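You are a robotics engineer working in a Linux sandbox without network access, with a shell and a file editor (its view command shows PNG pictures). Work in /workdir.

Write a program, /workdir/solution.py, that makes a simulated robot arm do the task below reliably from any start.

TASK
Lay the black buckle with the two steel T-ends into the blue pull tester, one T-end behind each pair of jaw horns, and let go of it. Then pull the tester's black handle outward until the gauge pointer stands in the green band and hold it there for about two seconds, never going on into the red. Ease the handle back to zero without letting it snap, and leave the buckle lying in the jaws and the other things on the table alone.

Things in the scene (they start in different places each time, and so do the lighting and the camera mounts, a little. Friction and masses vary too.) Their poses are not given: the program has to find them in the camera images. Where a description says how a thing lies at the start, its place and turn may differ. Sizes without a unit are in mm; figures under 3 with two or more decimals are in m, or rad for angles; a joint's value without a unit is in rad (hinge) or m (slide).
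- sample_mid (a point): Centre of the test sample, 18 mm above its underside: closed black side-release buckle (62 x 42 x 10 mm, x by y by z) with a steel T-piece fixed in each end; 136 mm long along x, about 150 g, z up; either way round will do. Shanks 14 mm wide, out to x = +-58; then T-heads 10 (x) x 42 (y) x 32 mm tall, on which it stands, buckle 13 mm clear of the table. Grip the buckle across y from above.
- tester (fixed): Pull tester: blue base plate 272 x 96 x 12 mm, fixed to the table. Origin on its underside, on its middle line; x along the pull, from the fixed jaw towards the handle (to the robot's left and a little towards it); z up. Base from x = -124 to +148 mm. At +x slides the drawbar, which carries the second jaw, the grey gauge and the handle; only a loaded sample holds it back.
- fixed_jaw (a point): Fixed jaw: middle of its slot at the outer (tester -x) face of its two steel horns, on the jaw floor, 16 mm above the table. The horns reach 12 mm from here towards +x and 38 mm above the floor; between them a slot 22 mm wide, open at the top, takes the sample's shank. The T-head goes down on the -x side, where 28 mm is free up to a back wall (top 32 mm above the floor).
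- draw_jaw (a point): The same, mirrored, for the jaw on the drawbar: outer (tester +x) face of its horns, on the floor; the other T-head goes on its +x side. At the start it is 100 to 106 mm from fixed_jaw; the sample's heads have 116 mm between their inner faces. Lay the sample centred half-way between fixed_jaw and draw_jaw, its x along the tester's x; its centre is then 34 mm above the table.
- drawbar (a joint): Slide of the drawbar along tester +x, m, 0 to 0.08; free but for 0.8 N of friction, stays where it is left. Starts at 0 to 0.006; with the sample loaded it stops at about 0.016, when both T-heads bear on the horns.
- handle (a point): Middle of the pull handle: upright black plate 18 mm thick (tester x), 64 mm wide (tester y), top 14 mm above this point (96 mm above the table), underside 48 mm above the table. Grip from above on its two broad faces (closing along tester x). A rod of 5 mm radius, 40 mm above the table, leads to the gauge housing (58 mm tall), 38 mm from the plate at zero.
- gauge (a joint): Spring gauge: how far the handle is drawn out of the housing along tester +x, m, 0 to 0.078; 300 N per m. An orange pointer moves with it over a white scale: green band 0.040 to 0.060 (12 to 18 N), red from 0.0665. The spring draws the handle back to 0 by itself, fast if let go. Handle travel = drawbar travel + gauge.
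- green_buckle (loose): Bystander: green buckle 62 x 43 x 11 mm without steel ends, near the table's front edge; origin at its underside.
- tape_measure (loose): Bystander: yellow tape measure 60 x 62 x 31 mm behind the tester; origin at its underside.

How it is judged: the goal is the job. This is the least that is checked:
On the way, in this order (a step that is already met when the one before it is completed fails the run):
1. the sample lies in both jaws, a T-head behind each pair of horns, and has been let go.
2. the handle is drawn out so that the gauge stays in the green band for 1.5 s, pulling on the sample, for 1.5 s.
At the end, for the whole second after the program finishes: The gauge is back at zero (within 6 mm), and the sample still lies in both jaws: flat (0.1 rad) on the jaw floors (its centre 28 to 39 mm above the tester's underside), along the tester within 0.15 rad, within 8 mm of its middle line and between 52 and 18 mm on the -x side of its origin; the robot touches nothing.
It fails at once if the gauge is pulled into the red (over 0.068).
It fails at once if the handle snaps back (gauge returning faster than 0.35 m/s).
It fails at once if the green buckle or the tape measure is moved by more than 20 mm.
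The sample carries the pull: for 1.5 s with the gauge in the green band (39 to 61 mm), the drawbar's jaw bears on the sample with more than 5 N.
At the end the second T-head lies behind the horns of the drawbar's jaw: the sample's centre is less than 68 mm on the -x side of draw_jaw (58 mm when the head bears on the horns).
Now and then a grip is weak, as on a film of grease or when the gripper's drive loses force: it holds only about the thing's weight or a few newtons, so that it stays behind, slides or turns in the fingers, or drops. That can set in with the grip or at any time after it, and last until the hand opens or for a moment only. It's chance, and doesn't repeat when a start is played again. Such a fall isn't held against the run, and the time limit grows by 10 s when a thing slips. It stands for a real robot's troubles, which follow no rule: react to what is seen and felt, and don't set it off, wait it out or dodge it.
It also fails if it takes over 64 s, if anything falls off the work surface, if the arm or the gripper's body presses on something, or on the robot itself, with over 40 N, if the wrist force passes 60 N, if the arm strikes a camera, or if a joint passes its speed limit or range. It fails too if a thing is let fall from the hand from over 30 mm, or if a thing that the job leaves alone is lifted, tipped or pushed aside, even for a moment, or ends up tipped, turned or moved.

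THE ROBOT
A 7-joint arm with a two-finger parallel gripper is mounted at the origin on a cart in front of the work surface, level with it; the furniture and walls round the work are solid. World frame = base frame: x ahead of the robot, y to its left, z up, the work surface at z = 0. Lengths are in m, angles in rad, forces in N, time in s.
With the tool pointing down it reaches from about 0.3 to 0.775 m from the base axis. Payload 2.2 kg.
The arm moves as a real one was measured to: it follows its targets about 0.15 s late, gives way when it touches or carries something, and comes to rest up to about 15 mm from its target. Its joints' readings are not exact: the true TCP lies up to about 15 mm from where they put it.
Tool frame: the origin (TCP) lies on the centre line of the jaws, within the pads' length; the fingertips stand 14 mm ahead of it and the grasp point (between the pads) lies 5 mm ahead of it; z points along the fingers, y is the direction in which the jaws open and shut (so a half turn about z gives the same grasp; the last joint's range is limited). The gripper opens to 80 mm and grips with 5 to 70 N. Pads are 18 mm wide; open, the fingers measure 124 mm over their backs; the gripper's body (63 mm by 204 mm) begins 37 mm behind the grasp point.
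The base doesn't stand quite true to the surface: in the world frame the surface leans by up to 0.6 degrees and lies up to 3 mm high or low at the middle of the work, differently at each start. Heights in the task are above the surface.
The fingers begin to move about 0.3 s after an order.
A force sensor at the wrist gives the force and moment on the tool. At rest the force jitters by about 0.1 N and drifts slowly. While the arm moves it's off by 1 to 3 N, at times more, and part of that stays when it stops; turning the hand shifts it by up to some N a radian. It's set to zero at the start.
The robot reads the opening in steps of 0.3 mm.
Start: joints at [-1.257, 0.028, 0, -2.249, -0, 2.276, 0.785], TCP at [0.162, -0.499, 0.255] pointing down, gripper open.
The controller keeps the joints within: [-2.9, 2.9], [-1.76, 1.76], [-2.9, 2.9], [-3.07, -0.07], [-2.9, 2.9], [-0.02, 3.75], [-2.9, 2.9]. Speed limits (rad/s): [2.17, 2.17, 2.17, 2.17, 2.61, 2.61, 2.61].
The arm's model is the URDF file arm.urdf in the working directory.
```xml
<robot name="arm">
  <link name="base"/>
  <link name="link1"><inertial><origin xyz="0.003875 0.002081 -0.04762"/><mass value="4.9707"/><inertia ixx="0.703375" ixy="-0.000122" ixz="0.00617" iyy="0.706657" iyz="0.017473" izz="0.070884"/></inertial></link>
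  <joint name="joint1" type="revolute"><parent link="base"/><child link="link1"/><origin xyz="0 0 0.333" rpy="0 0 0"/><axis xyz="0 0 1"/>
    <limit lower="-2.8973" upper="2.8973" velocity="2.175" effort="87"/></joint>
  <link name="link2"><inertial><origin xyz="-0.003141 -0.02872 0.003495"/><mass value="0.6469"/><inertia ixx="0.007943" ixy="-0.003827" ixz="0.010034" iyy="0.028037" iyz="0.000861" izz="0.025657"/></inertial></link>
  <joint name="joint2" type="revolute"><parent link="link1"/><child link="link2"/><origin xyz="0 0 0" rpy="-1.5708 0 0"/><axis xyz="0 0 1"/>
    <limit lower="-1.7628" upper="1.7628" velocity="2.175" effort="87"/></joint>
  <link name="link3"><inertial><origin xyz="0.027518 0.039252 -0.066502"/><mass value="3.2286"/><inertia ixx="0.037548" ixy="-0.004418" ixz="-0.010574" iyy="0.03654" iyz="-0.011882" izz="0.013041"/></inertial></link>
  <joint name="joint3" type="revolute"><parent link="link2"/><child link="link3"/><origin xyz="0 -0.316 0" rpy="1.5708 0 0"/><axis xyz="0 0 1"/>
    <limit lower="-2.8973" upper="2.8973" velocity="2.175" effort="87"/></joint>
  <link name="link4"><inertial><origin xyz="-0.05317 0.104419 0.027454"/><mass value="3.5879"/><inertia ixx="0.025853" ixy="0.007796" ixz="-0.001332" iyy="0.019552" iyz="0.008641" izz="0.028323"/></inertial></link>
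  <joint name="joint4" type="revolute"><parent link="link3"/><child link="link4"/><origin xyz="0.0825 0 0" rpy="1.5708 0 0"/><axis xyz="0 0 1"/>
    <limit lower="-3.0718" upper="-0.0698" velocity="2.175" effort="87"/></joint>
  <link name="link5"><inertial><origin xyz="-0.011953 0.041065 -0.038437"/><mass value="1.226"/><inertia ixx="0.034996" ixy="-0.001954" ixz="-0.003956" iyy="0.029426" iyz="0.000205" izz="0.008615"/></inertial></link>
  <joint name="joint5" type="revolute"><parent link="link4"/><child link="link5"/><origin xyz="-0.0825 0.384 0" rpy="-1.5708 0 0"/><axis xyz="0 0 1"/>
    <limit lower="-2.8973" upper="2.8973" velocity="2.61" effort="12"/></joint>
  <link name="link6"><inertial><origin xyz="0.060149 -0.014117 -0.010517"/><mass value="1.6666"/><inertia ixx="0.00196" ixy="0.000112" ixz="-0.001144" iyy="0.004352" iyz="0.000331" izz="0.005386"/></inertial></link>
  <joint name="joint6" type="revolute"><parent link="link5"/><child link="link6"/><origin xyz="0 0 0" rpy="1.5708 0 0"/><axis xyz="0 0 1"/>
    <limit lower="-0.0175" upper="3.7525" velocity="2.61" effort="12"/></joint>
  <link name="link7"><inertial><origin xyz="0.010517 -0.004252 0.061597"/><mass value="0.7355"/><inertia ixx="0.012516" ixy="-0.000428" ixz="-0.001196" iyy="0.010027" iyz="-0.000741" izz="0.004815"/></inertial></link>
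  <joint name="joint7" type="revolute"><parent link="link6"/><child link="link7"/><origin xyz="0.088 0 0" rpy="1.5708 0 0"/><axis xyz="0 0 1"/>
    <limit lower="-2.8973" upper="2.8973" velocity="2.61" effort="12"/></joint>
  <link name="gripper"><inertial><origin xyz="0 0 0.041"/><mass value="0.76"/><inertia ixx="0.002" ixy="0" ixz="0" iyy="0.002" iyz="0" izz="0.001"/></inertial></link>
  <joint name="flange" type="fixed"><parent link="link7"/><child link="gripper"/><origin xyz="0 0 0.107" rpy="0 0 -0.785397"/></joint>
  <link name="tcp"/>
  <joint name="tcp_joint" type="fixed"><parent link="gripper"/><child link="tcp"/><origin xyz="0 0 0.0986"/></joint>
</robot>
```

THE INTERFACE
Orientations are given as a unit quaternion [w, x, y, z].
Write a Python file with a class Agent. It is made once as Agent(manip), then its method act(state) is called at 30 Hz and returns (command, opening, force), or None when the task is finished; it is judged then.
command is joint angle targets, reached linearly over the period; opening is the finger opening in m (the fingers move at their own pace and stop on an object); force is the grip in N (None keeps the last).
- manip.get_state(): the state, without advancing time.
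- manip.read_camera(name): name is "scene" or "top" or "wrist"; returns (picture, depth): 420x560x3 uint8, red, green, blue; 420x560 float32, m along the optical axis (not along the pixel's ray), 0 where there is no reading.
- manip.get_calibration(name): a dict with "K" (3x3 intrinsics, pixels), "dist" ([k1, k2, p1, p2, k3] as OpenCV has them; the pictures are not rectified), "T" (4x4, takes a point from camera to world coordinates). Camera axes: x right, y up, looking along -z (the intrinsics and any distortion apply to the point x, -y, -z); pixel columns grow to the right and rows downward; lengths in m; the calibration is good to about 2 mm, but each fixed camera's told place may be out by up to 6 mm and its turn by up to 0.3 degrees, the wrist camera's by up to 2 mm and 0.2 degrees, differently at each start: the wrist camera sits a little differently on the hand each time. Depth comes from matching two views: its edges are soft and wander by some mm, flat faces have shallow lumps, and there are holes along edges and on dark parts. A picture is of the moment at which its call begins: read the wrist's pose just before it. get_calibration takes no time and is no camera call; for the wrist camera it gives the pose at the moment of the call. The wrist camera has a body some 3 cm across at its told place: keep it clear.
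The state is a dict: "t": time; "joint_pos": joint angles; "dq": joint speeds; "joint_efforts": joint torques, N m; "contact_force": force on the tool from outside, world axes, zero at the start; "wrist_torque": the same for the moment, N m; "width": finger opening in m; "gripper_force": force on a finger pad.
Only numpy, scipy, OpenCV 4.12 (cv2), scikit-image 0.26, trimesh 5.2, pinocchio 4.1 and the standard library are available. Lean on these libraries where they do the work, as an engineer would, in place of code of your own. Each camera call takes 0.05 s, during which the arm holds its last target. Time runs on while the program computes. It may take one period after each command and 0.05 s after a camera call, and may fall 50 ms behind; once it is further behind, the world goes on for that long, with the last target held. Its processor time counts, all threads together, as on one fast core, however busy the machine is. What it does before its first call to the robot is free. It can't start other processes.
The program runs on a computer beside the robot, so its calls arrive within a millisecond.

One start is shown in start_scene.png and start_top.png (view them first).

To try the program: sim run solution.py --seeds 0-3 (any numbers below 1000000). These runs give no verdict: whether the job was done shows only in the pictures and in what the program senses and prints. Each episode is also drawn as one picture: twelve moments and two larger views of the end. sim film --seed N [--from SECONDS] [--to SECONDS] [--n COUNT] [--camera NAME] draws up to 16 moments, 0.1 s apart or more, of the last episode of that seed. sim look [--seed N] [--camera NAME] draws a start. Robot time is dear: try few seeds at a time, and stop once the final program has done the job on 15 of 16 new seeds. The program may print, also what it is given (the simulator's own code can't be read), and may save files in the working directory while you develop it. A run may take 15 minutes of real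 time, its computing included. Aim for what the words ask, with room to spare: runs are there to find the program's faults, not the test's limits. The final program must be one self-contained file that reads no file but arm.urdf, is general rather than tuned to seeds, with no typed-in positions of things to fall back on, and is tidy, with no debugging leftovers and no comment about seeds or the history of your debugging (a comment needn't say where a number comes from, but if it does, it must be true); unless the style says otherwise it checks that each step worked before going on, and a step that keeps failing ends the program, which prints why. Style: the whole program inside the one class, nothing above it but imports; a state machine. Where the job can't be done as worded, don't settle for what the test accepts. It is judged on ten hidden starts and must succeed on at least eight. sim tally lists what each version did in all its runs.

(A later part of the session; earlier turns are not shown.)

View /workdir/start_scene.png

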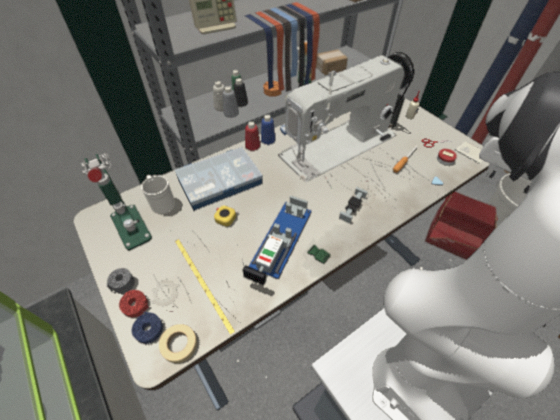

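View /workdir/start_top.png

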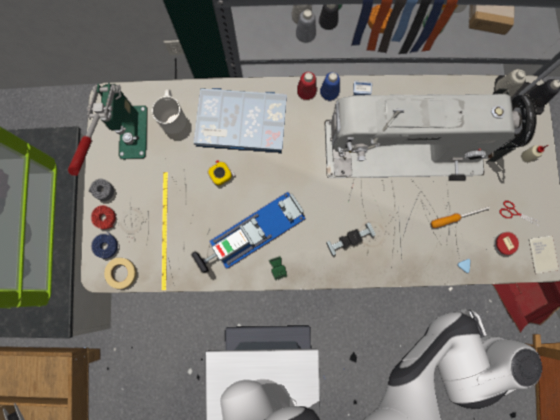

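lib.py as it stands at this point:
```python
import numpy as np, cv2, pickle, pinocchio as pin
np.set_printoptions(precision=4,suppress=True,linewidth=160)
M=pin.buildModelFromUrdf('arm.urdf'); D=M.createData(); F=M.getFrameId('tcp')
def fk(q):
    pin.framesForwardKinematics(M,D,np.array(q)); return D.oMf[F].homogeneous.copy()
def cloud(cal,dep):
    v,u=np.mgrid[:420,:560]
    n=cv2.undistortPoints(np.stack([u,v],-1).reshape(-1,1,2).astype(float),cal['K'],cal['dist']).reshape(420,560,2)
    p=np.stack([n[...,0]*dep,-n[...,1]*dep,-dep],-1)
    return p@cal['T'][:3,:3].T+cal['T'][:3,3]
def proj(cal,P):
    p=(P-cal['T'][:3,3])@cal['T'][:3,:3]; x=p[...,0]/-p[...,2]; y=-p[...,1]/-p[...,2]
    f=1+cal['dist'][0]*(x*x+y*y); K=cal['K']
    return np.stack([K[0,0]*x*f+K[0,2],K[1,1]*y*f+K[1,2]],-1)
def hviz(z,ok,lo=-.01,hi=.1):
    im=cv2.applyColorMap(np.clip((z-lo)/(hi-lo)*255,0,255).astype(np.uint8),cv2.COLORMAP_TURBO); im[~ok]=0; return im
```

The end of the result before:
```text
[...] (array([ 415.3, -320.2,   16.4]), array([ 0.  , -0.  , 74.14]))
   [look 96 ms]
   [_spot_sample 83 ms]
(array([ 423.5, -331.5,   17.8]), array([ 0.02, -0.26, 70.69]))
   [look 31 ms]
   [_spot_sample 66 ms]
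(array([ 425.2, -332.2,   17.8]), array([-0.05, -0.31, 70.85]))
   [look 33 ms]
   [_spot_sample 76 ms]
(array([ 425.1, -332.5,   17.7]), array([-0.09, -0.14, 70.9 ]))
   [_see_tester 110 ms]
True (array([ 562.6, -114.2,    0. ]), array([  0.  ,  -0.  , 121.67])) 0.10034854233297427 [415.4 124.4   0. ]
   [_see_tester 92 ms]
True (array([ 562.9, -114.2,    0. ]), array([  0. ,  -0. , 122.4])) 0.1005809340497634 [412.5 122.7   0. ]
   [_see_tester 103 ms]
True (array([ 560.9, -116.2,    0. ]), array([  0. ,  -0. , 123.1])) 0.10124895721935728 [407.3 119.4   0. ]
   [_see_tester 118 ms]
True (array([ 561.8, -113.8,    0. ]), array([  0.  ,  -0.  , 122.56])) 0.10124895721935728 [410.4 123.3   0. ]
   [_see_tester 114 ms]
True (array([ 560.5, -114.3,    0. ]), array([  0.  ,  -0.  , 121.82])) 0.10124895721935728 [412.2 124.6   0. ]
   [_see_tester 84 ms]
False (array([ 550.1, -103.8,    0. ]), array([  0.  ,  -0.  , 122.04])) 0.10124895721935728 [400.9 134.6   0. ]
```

```bash
cd /workdir; mkdir -p logs; cat > wrap.txt <<'E'


import pickle, time, os
Base = Agent
class Spy:
    def __init__(s, m, ag): s.m, s.ag, s.shots = m, ag, []
    def get_state(s): return s.m.get_state()
    def get_calibration(s, n): return s.m.get_calibration(n)
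    def read_camera(s, n):
        st, c = s.m.get_state(), s.m.get_calibration(n); r = s.m.read_camera(n)
        s.shots.append(((n, st, c) + tuple(r), s.ag.state, {k: getattr(s.ag, k, None) for k in ('tester','gap','held','sample','tester_top','top_level','slack')})); return r
def fmt(T): return '%s %s' % ((T[:3,3]*1e3).round(1), np.degrees(pin.rpy.matrixToRpy(T[:3,:3])).round(1))
class Agent(Base):
    def __init__(s, m):
        super().__init__(Spy(m, s)); s.log=[]; s.last=None; s.line=[]; s.name='logs/%d.pkl' % len(os.listdir('logs'))
        try: s.name='logs/%d_%d.pkl' % (time.time(), os.getpid())
        except Exception: pass
    def _see_held(s, v):
        r = super()._see_held(v); H=s.held@s.FINGERS_DOWN
        if H[0,0]<0: H=H@s._pose((0,0),0,np.pi)
        s.line.append('held(%s %s w%.1f mis%.1f)' % (r, fmt(H), s.now['width']*1e3, 1e3*s._misfit(s._hand() @ s.held, s._jaws_middle(s.CARRY_HEIGHT)))); return r
    def _see_seated(s, v):
        r = super()._see_seated(v); s.line.append('seat(%s %s gap%.1f)' % (r, fmt(np.linalg.inv(s._jaws_middle())@s.sample), s.gap*1e3)); return r
    def _read_gauge(s):
        r = super()._read_gauge(); s.line.append('gauge(%.1f kin%.1f F%.1f)' % (r*1e3, (s._travel()-s.HEAD_SPAN+s.gap)*1e3, s._pull_force())); return r
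    def act(s, st):
        try: r = super().act(st)
        except Exception:
            import traceback; print(traceback.format_exc()); r=None
        if s.state != s.last: s.line.append('| %s@%.1f' % (s.state, st['t'])); s.last = s.state
        if r is not None: s.log.append((st, s.state, s.q_ref.copy(), s.q_due.copy(), s.trim.copy(), r))
        if r is None or (st['t'] > 62 and not hasattr(s,'saved')):
            s.saved=1; print(' '.join(s.line)); print(s.name); pickle.dump((s.log, s.manip.shots), open(s.name, 'wb'))
        return r
E
cat solution.py wrap.txt > dev.py; sim run dev.py --seeds 1
```

```text
seed 1: ran (21.63 s, 0.07 s of it while the program computed)
  peaks (forces smoothed over 0.04 s; joint_speed as a share of its limit): {'wrist_N': 6.72, 'joint_speed': 0.51}
  printed:
    7.2 s: the fingers met something beside the sample; going on with find_sample
    11.6 s: the fingers met something beside the sample; going on with find_sample
    16.0 s: the fingers met something beside the sample; going on with find_sample
    20.3 s: giving up in grip_sample: the fingers met something beside the sample (4 times)
    | survey@0.0 | measure_jaws@0.1 | find_sample@2.6 | grip_sample@5.1 | find_sample@7.2 | grip_sample@9.6 | find_sample@11.6 | grip_sample@13.9 | find_sample@16.0 | grip_sample@18.3 | failed@20.3
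    logs/1799217294_1184.pkl
seed 1 drawn, picture: /workdir/pics/film_3_1.png
1 run
```

```bash
cd /workdir; cat > tr.py <<'E'
from lib import *
import sys,glob
fn=sys.argv[1] if sys.argv[1]!='-' else sorted(glob.glob('logs/*'))[-1]
log,sh=pickle.load(open(fn,'rb')); t0,t1,k=float(sys.argv[2]),float(sys.argv[3]),int(sys.argv[4])
for st,s,qr,qd,tr,r in log[::k]:
    if t0<=st['t']<=t1: print('%.2f %-12s'%(st['t'],s),(fk(st['joint_pos'])[:3,3]*1e3).round(1),((fk(st['joint_pos'])-fk(qd))[:3,3]*1e3).round(1),((st['joint_pos']-qd)*1e3).round(0),'F',st['contact_force'].round(1),'w%.1f g%.1f'%(st['width']*1e3,st['gripper_force']))
E
python3 tr.py - 0 8 3; sim film --seed 1 --from 5 --to 7.4 --n 6 --camera wrist
```

```text
0.00 survey       [ 162.  -499.3  253. ] [0. 0. 0.] [0. 0. 0. 0. 0. 0. 0.] F [0. 0. 0.] w80.6 g0.0
0.15 measure_jaws [ 162.  -499.3  253. ] [-0. -0. -0.] [-0.  0. -0.  0. -0. -0.  0.] F [-0.   0.1  0. ] w80.6 g0.0
0.25 measure_jaws [ 162.  -499.2  252.5] [-0.1 -0.1 -0.4] [-0.  1. -0.  0.  0. -0. -0.] F [ 0.2  0.  -0.3] w80.6 g0.0
0.35 measure_jaws [ 162.6 -498.7  252. ] [-0.7 -1.  -0.7] [-2.  4. -0.  4. -0. -2. -2.] F [-0.8 -0.   0.2] w80.6 g0.0
0.45 measure_jaws [ 167.  -496.7  251.4] [ 0.2 -3.2 -0.4] [-2. 11.  0. 13. -0. -6. -8.] F [-1.2 -0.5  0.4] w80.0 g0.0
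0.55 measure_jaws [ 175.8 -490.3  248.8] [ 2.  -5.2 -1.2] [ -1.  20.   1.  24.  -0. -11.  -8.] F [-0.3  0.2  1. ] w80.0 g0.0
0.65 measure_jaws [ 188.4 -477.1  244.2] [ 3.2 -5.6 -2.9] [ -1.  27.   3.  28.  -0. -12.  -5.] F [-0.5 -0.9 -1.4] w80.0 g0.0
0.75 measure_jaws [ 204.5 -457.9  239.7] [ 3.2 -5.5 -3.3] [ -3.  28.   4.  27.  -0. -11.  -2.] F [-0.2 -0.5 -2.1] w80.0 g0.0
0.85 measure_jaws [ 224.8 -432.4  235.1] [ 2.8 -4.5 -2.8] [ -4.  24.   5.  24.  -0. -11.   0.] F [-1.9 -1.7 -0.7] w80.0 g0.0
0.95 measure_jaws [ 250.4 -400.4  229.3] [ 3.4 -2.  -2.2] [-2. 18.  6. 17. -1. -9.  3.] F [-0.4 -0.9  0.1] w80.0 g0.0
1.05 measure_jaws [ 279.6 -363.1  222.5] [ 4.3  1.7 -1.8] [ 2. 10.  8.  8. -1. -5.  8.] F [-2.  -0.7  1.8] w80.0 g0.0
1.15 measure_jaws [ 309.7 -323.6  215.5] [ 3.7  4.6 -0.9] [ 4.  0.  9. -2. -1.  0. 11.] F [-2.  -1.2 -2.2] w80.0 g0.0
1.25 measure_jaws [ 339.  -283.3  207.9] [ 1.1  6.6 -0.3] [  4.  -9.  10. -12.  -1.   3.  12.] F [0.2 0.2 0.5] w80.0 g0.0
1.35 measure_jaws [ 367.7 -243.5  199.7] [-2.2  7.8 -0.4] [  3. -17.  10. -22.  -1.   8.  12.] F [-0.6  0.6 -0. ] w80.0 g0.0
1.45 measure_jaws [ 400.6 -207.7  196.1] [-0.1  6.   3.9] [  2. -24.  10. -22.  -1.  20.  12.] F [ 2.5  1.6 -0.4] w80.0 g0.0
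1.55 measure_jaws [ 429.5 -172.8  190.9] [0.1 5.5 6.1] [  2. -26.   9. -20.  -1.  16.  12.] F [0.2 1.6 0.7] w80.0 g0.0
1.65 measure_jaws [ 452.8 -141.4  182.2] [-2.2  5.2  4. ] [  1. -22.   8. -19.  -1.   9.  10.] F [-0.4  2.9 -0.4] w80.0 g0.0
1.75 measure_jaws [ 472.3 -116.1  172.4] [-4.4  3.2 -0.1] [  0. -12.   4. -17.  -0.   5.   7.] F [-0.3  1.6 -1.2] w80.0 g0.0
1.85 measure_jaws [490.2 -97.1 165. ] [-3.8  0.3 -2.9] [ -0.  -1.  -1. -11.  -0.   5.   2.] F [1.1 1.2 2. ] w80.0 g0.0
1.95 measure_jaws [505.3 -81.9 160.7] [-1.4 -0.8 -3.8] [ 0.  6. -2. -3. -0.  7. -2.] F [ 2.1  1.2 -1. ] w80.0 g0.0
2.05 measure_jaws [515.7 -69.2 158.6] [ 0.7  1.2 -3.6] [ 4.  9. -2.  1. -0.  8. -3.] F [ 0.8  1.3 -0.1] w80.0 g0.0
2.15 measure_jaws [520.5 -62.7 158.2] [ 0.9  1.8 -2.8] [ 6.  7. -2. -0. -0. 10. -3.] F [ 0.8  2.  -0.5] w80.0 g0.0
2.25 measure_jaws [521.5 -63.6 158.7] [-0.1 -1.7 -1.7] [ 1.  3. -4. -3.  0. 10. -6.] F [ 0.8  0.9 -0.6] w80.0 g0.0
2.35 measure_jaws [522.6 -66.8 160. ] [ 0.3 -6.  -0.2] [ -1.   1. -10.  -2.   0.  10.  -7.] F [ 0.2 -0.4  0.1] w80.0 g0.0
2.45 measure_jaws [523.4 -66.  160.7] [ 0.8 -5.6  0.7] [-2. -0. -8. -0.  0.  7. -8.] F [ 0.4 -0.5  0.3] w80.0 g0.0
2.55 measure_jaws [522.5 -62.9 160.2] [-0.2 -2.7  0.2] [-1. -0. -4. -0.  0.  1. -7.] F [ 0.2  0.6 -0.5] w80.0 g0.0
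2.77 find_sample  [522.1 -61.6 160. ] [-0.7 -1.4 -0.1] [ 0. -1. -3. -0.  0. -2. -3.] F [ 0.1  0.3 -0.3] w80.0 g0.0
2.87 find_sample  [522.2 -62.5 160.2] [-0.4 -1.8  0.2] [ 1. -0. -4.  1.  0. -2. -3.] F [ 0.5  1.3 -0.1] w80.0 g0.0
2.97 find_sample  [521.6 -68.1 160.3] [ 0.8 -3.   0.5] [ 2.  2. -7.  5.  0. -5. -5.] F [-0.2  1.2  0. ] w80.0 g0.0
3.07 find_sample  [519.6 -80.1 160.5] [ 3.8 -2.7  1.4] [  4.   8.  -8.  17.   0. -11. -10.] F [ 0.5  1.6 -0.3] w80.0 g0.0
3.17 find_sample  [ 512.  -101.9  159.2] [ 5.1 -2.1  1.2] [  8.  12. -10.  23.   0. -16. -16.] F [1.3 2.8 0.6] w80.0 g0.0
3.27 find_sample  [ 497.2 -136.6  156.6] [ 2.8 -5.1  0.1] [  6.  11. -13.  18.   1. -13. -25.] F [ 1.4  2.5 -1.7] w80.0 g0.0
3.37 find_sample  [ 477.8 -180.3  155.2] [ -1.4 -10.7   0.6] [ -3.   5. -17.  10.   2.  -7. -36.] F [-1.3 -0.6 -2. ] w80.0 g0.0
3.47 find_sample  [ 456.9 -224.1  154.6] [ -6.  -14.1   2. ] [-12.  -3. -17.   2.   2.  -5. -46.] F [ 0.1 -1.2  1.2] w80.0 g0.0
3.57 find_sample  [ 437.9 -260.5  153.2] [ -9.3 -12.7   2.4] [-13. -10. -17.  -7.   1.  -1. -46.] F [-2.8 -1.6 -2.7] w80.0 g0.0
3.67 find_sample  [ 426.6 -288.6  153.7] [-7.4 -9.8  4.4] [ -8. -15. -15. -10.   1.   7. -38.] F [-1.8 -1.  -0.9] w80.0 g0.0
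3.77 find_sample  [ 419.  -306.3  151.5] [-5.6 -5.9  3.3] [ -5. -12. -11. -10.   2.   8. -25.] F [-0.2 -0.8  0.2] w80.0 g0.0
3.87 find_sample  [ 414.4 -314.1  146.1] [-4.8 -2.  -1.5] [ -4.  -3.  -5. -10.   3.   8. -11.] F [-1.5 -0.9 -1.1] w80.0 g0.0
3.97 find_sample  [ 415.3 -316.   143.5] [-1.5  1.1 -3.8] [ 1.  5. -1. -6.  3.  9.  0.] F [-1.  -0.2 -1.6] w80.0 g0.0
4.07 find_sample  [ 418.7 -317.   145.7] [ 2.8  1.9 -1.5] [4. 5. 1. 0. 3. 9. 6.] F [-0.2  1.2 -0.6] w80.0 g0.0
4.17 find_sample  [ 420.7 -321.2  150.4] [ 5.1 -1.5  3.2] [2. 1. 1. 8. 1. 7. 5.] F [ 0.7 -0.4  1. ] w80.0 g0.0
4.27 find_sample  [ 415.5 -322.   149.4] [ 0.1 -2.   2.2] [-4. -2.  1.  5. -2. -6.  5.] F [ 1.  -1.4  0.6] w80.0 g0.0
4.37 find_sample  [ 410.4 -317.9  144.3] [-5.   2.2 -2.9] [ -4.  -1.   2.  -7.  -2. -10.   4.] F [-1.2 -0.1 -0.2] w80.0 g0.0
4.47 find_sample  [ 415.5 -316.6  145.9] [ 0.2  3.5 -1.2] [ 2. -1.  3. -5. -2.  1.  4.] F [-0.6  1.  -1.2] w80.0 g0.0
4.57 find_sample  [ 422.8 -320.5  152.1] [ 7.5 -0.3  4.9] [ 5. -1.  3. 10. -2.  5.  4.] F [2.1 0.1 1.6] w80.0 g0.0
4.67 find_sample  [ 416.5 -322.9  149.8] [ 1.1 -2.8  2.6] [ 1. -1. -3.  7. -2. -4.  4.] F [ 1.2 -1.5  0.2] w80.0 g0.0
4.77 find_sample  [ 406.6 -320.3  142.2] [-8.8 -0.1 -5. ] [ -6.   1.  -4. -11.  -2.  -7.   4.] F [-2.8 -0.8 -1.7] w80.0 g0.0
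4.87 find_sample  [ 415.1 -316.6  144.7] [-0.2  3.6 -2.5] [-3.  1.  8. -6. -2.  4.  4.] F [-1.3  0.7 -1.2] w80.0 g0.0
4.97 find_sample  [ 429.  -316.3  153.7] [13.6  3.9  6.5] [ 8. -0. 13. 15. -2.  8.  4.] F [ 2.7 -0.   2.4] w80.0 g0.0
5.07 find_sample  [ 419.7 -320.1  151. ] [4.4 0.1 3.8] [ 6. -1. -1. 10. -2. -7.  4.] F [ 0.3 -0.1  1.3] w80.0 g0.0
5.22 grip_sample  [ 401.  -325.3  140.7] [-14.3  -5.2  -6.5] [-12.   2. -12. -13.  -2.  -6.  -4.] F [-3.2 -2.  -1.8] w80.0 g0.0
5.32 grip_sample  [ 414.1 -320.2  145.2] [-1.3  0.  -1.6] [-9.  1.  7. -5. -2.  6. -4.] F [-2.8 -0.8 -0.4] w80.0 g0.0
5.42 grip_sample  [ 428.9 -313.   150.9] [12.8  8.1  9.8] [  8. -14.  18.   7.  -0.  -4.   6.] F [3.  1.8 1.6] w80.0 g0.0
5.52 grip_sample  [ 422.9 -317.8  141.8] [ 4.7  5.9 16.4] [ 12. -39.   3.  -4.   3. -27.   2.] F [1.  2.3 4.3] w80.0 g0.0
5.62 grip_sample  [ 408.4 -333.9  115.2] [-12.7  -6.6  11.6] [ -5. -40. -18. -23.   5. -17. -18.] F [-3.3 -0.6  0.5] w80.0 g0.0
5.72 grip_sample  [ 410.2 -338.4   84.7] [-13.2  -8.2  -0.3] [-17. -11. -10. -22.   3.  17. -27.] F [-5.3 -3.3 -3.3] w80.0 g0.0
5.82 grip_sample  [ 430.6 -325.    65. ] [  6.2   6.5 -10.4] [-4. 27. 18.  4. -0. 28. -6.] F [-0.3  1.  -3.4] w80.0 g0.0
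5.92 grip_sample  [ 441.  -318.4   60.1] [ 16.3  13.7 -11.6] [19. 37. 17. 21.  1. 20. 15.] F [ 2.2  4.6 -2.8] w80.0 g0.0
6.02 grip_sample  [ 427.7 -333.6   63.8] [ 2.8 -1.4 -6.4] [ 14.  22. -12.  16.   1.   3.  10.] F [-0.   0.9  0.2] w80.0 g0.0
6.12 grip_sample  [ 412.  -347.    66.9] [-12.9 -14.7  -2.7] [-13.   7. -20.   5.   1.  -8. -15.] F [-4.2 -3.4 -0. ] w80.0 g0.0
6.22 grip_sample  [ 420.4 -339.1   70.9] [-4.5 -6.7  1.5] [-19.  -2.   4.   3.   1.  -7. -17.] F [-2.2 -1.3  1.9] w80.0 g0.0
6.32 grip_sample  [ 437.1 -319.5   73.2] [12.2 12.8  3.9] [ 5. -6. 25.  3.  1. -6.  8.] F [ 2.8  3.3 -0.1] w80.0 g0.0
6.42 grip_sample  [ 433.9 -318.1   69.8] [ 9.  14.2  0.5] [22. -3.  8. -2.  1. -6. 19.] F [2.6 4.5 0.9] w80.0 g0.0
6.52 grip_sample  [ 416.8 -336.9   66.2] [-8.1 -4.5 -3.1] [  6.   3. -20.  -4.   1.  -3.  -0.] F [-2.3 -1.7 -1.3] w80.0 g0.0
6.62 grip_sample  [ 414.4 -348.4   69.1] [-10.5 -16.1  -0.2] [-19.   3. -14.   3.   0.   7. -20.] F [-4.1 -3.2 -1.1] w80.0 g0.0
6.72 grip_sample  [ 431.2 -335.6   73. ] [ 6.2 -3.2  3.7] [-14.   1.  15.  11.   0.   7. -10.] F [-1.  -3.8  3. ] w80.0 g0.0
6.82 grip_sample  [ 437.2 -315.5   68.8] [12.2 16.9 -0.5] [14.  1. 22.  1.  0. -4. 17.] F [ 2.9  4.4 -1.8] w80.0 g0.0
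6.92 grip_sample  [ 425.  -321.1   64.6] [ 0.  11.2 -4.6] [ 20.   1.  -3. -11.   0.  -4.  17.] F [-2.4  4.4 -2.6] w80.0 g0.0
7.02 grip_sample  [ 416.3 -345.5   69.8] [ -8.6 -13.2   0.5] [ -4.   1. -22.   1.   0.   6.  -8.] F [-3.6 -3.7 -0.5] w80.0 g0.0
7.12 grip_sample  [ 422.7 -349.6   75.1] [ -2.3 -17.2   5.9] [-21.  -0.  -6.  15.   0.   5. -19.] F [-2.  -4.   3.4] w80.0 g0.0
7.22 grip_sample  [ 430.4 -323.4   68.5] [5.4 8.9 0.1] [-5. -1. 22.  0.  0. -8. -0.] F [ 1.3  1.6 -0.7] w80.0 g0.0
7.32 find_sample  [ 429.2 -310.1   60.1] [ 4.2 22.2 -5. ] [ 20.  -2.  16. -17.   1.  -8.  19.] F [-0.8  5.  -2.1] w80.0 g0.0
7.42 find_sample  [ 426.3 -322.1   61.8] [-2.4 -0.2 -4.4] [  3.   8.  -5.  -4. -12.  11.  15.] F [-1.7 -0.5 -1.7] w80.0 g0.0
7.52 find_sample  [ 430.5 -328.9   71.9] [  0.4 -11.1  -2.7] [ -5.  17. -10.  14. -12.  20.   4.] F [-1.4 -4.1  0.3] w80.0 g0.0
7.62 find_sample  [ 437.3 -316.1   85. ] [ 6.5  0.3 -7.6] [-3. 28. 10. 19. -8. 12.  4.] F [-1.2 -0.4 -2.8] w80.0 g0.0
7.72 find_sample  [ 442.2 -306.7  108.3] [11.   9.2 -7. ] [10. 25. 15. 18. -3.  2.  4.] F [ 2.2  2.8 -0.5] w80.0 g0.0
7.82 find_sample  [ 433.8 -315.6  136.4] [ 2.6 -0.1  2.9] [  7.  -0.  -4.  11.  -3. -16.   5.] F [-1.   1.2  3.7] w80.0 g0.0
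7.92 find_sample  [ 420.4 -327.4  155.1] [-10.7 -12.   12.5] [-11. -29. -18.  -2.  -3. -28.  -4.] F [-3.4 -3.8  3.7] w80.0 g0.0
picture: /workdir/pics/part_0_1.png
```

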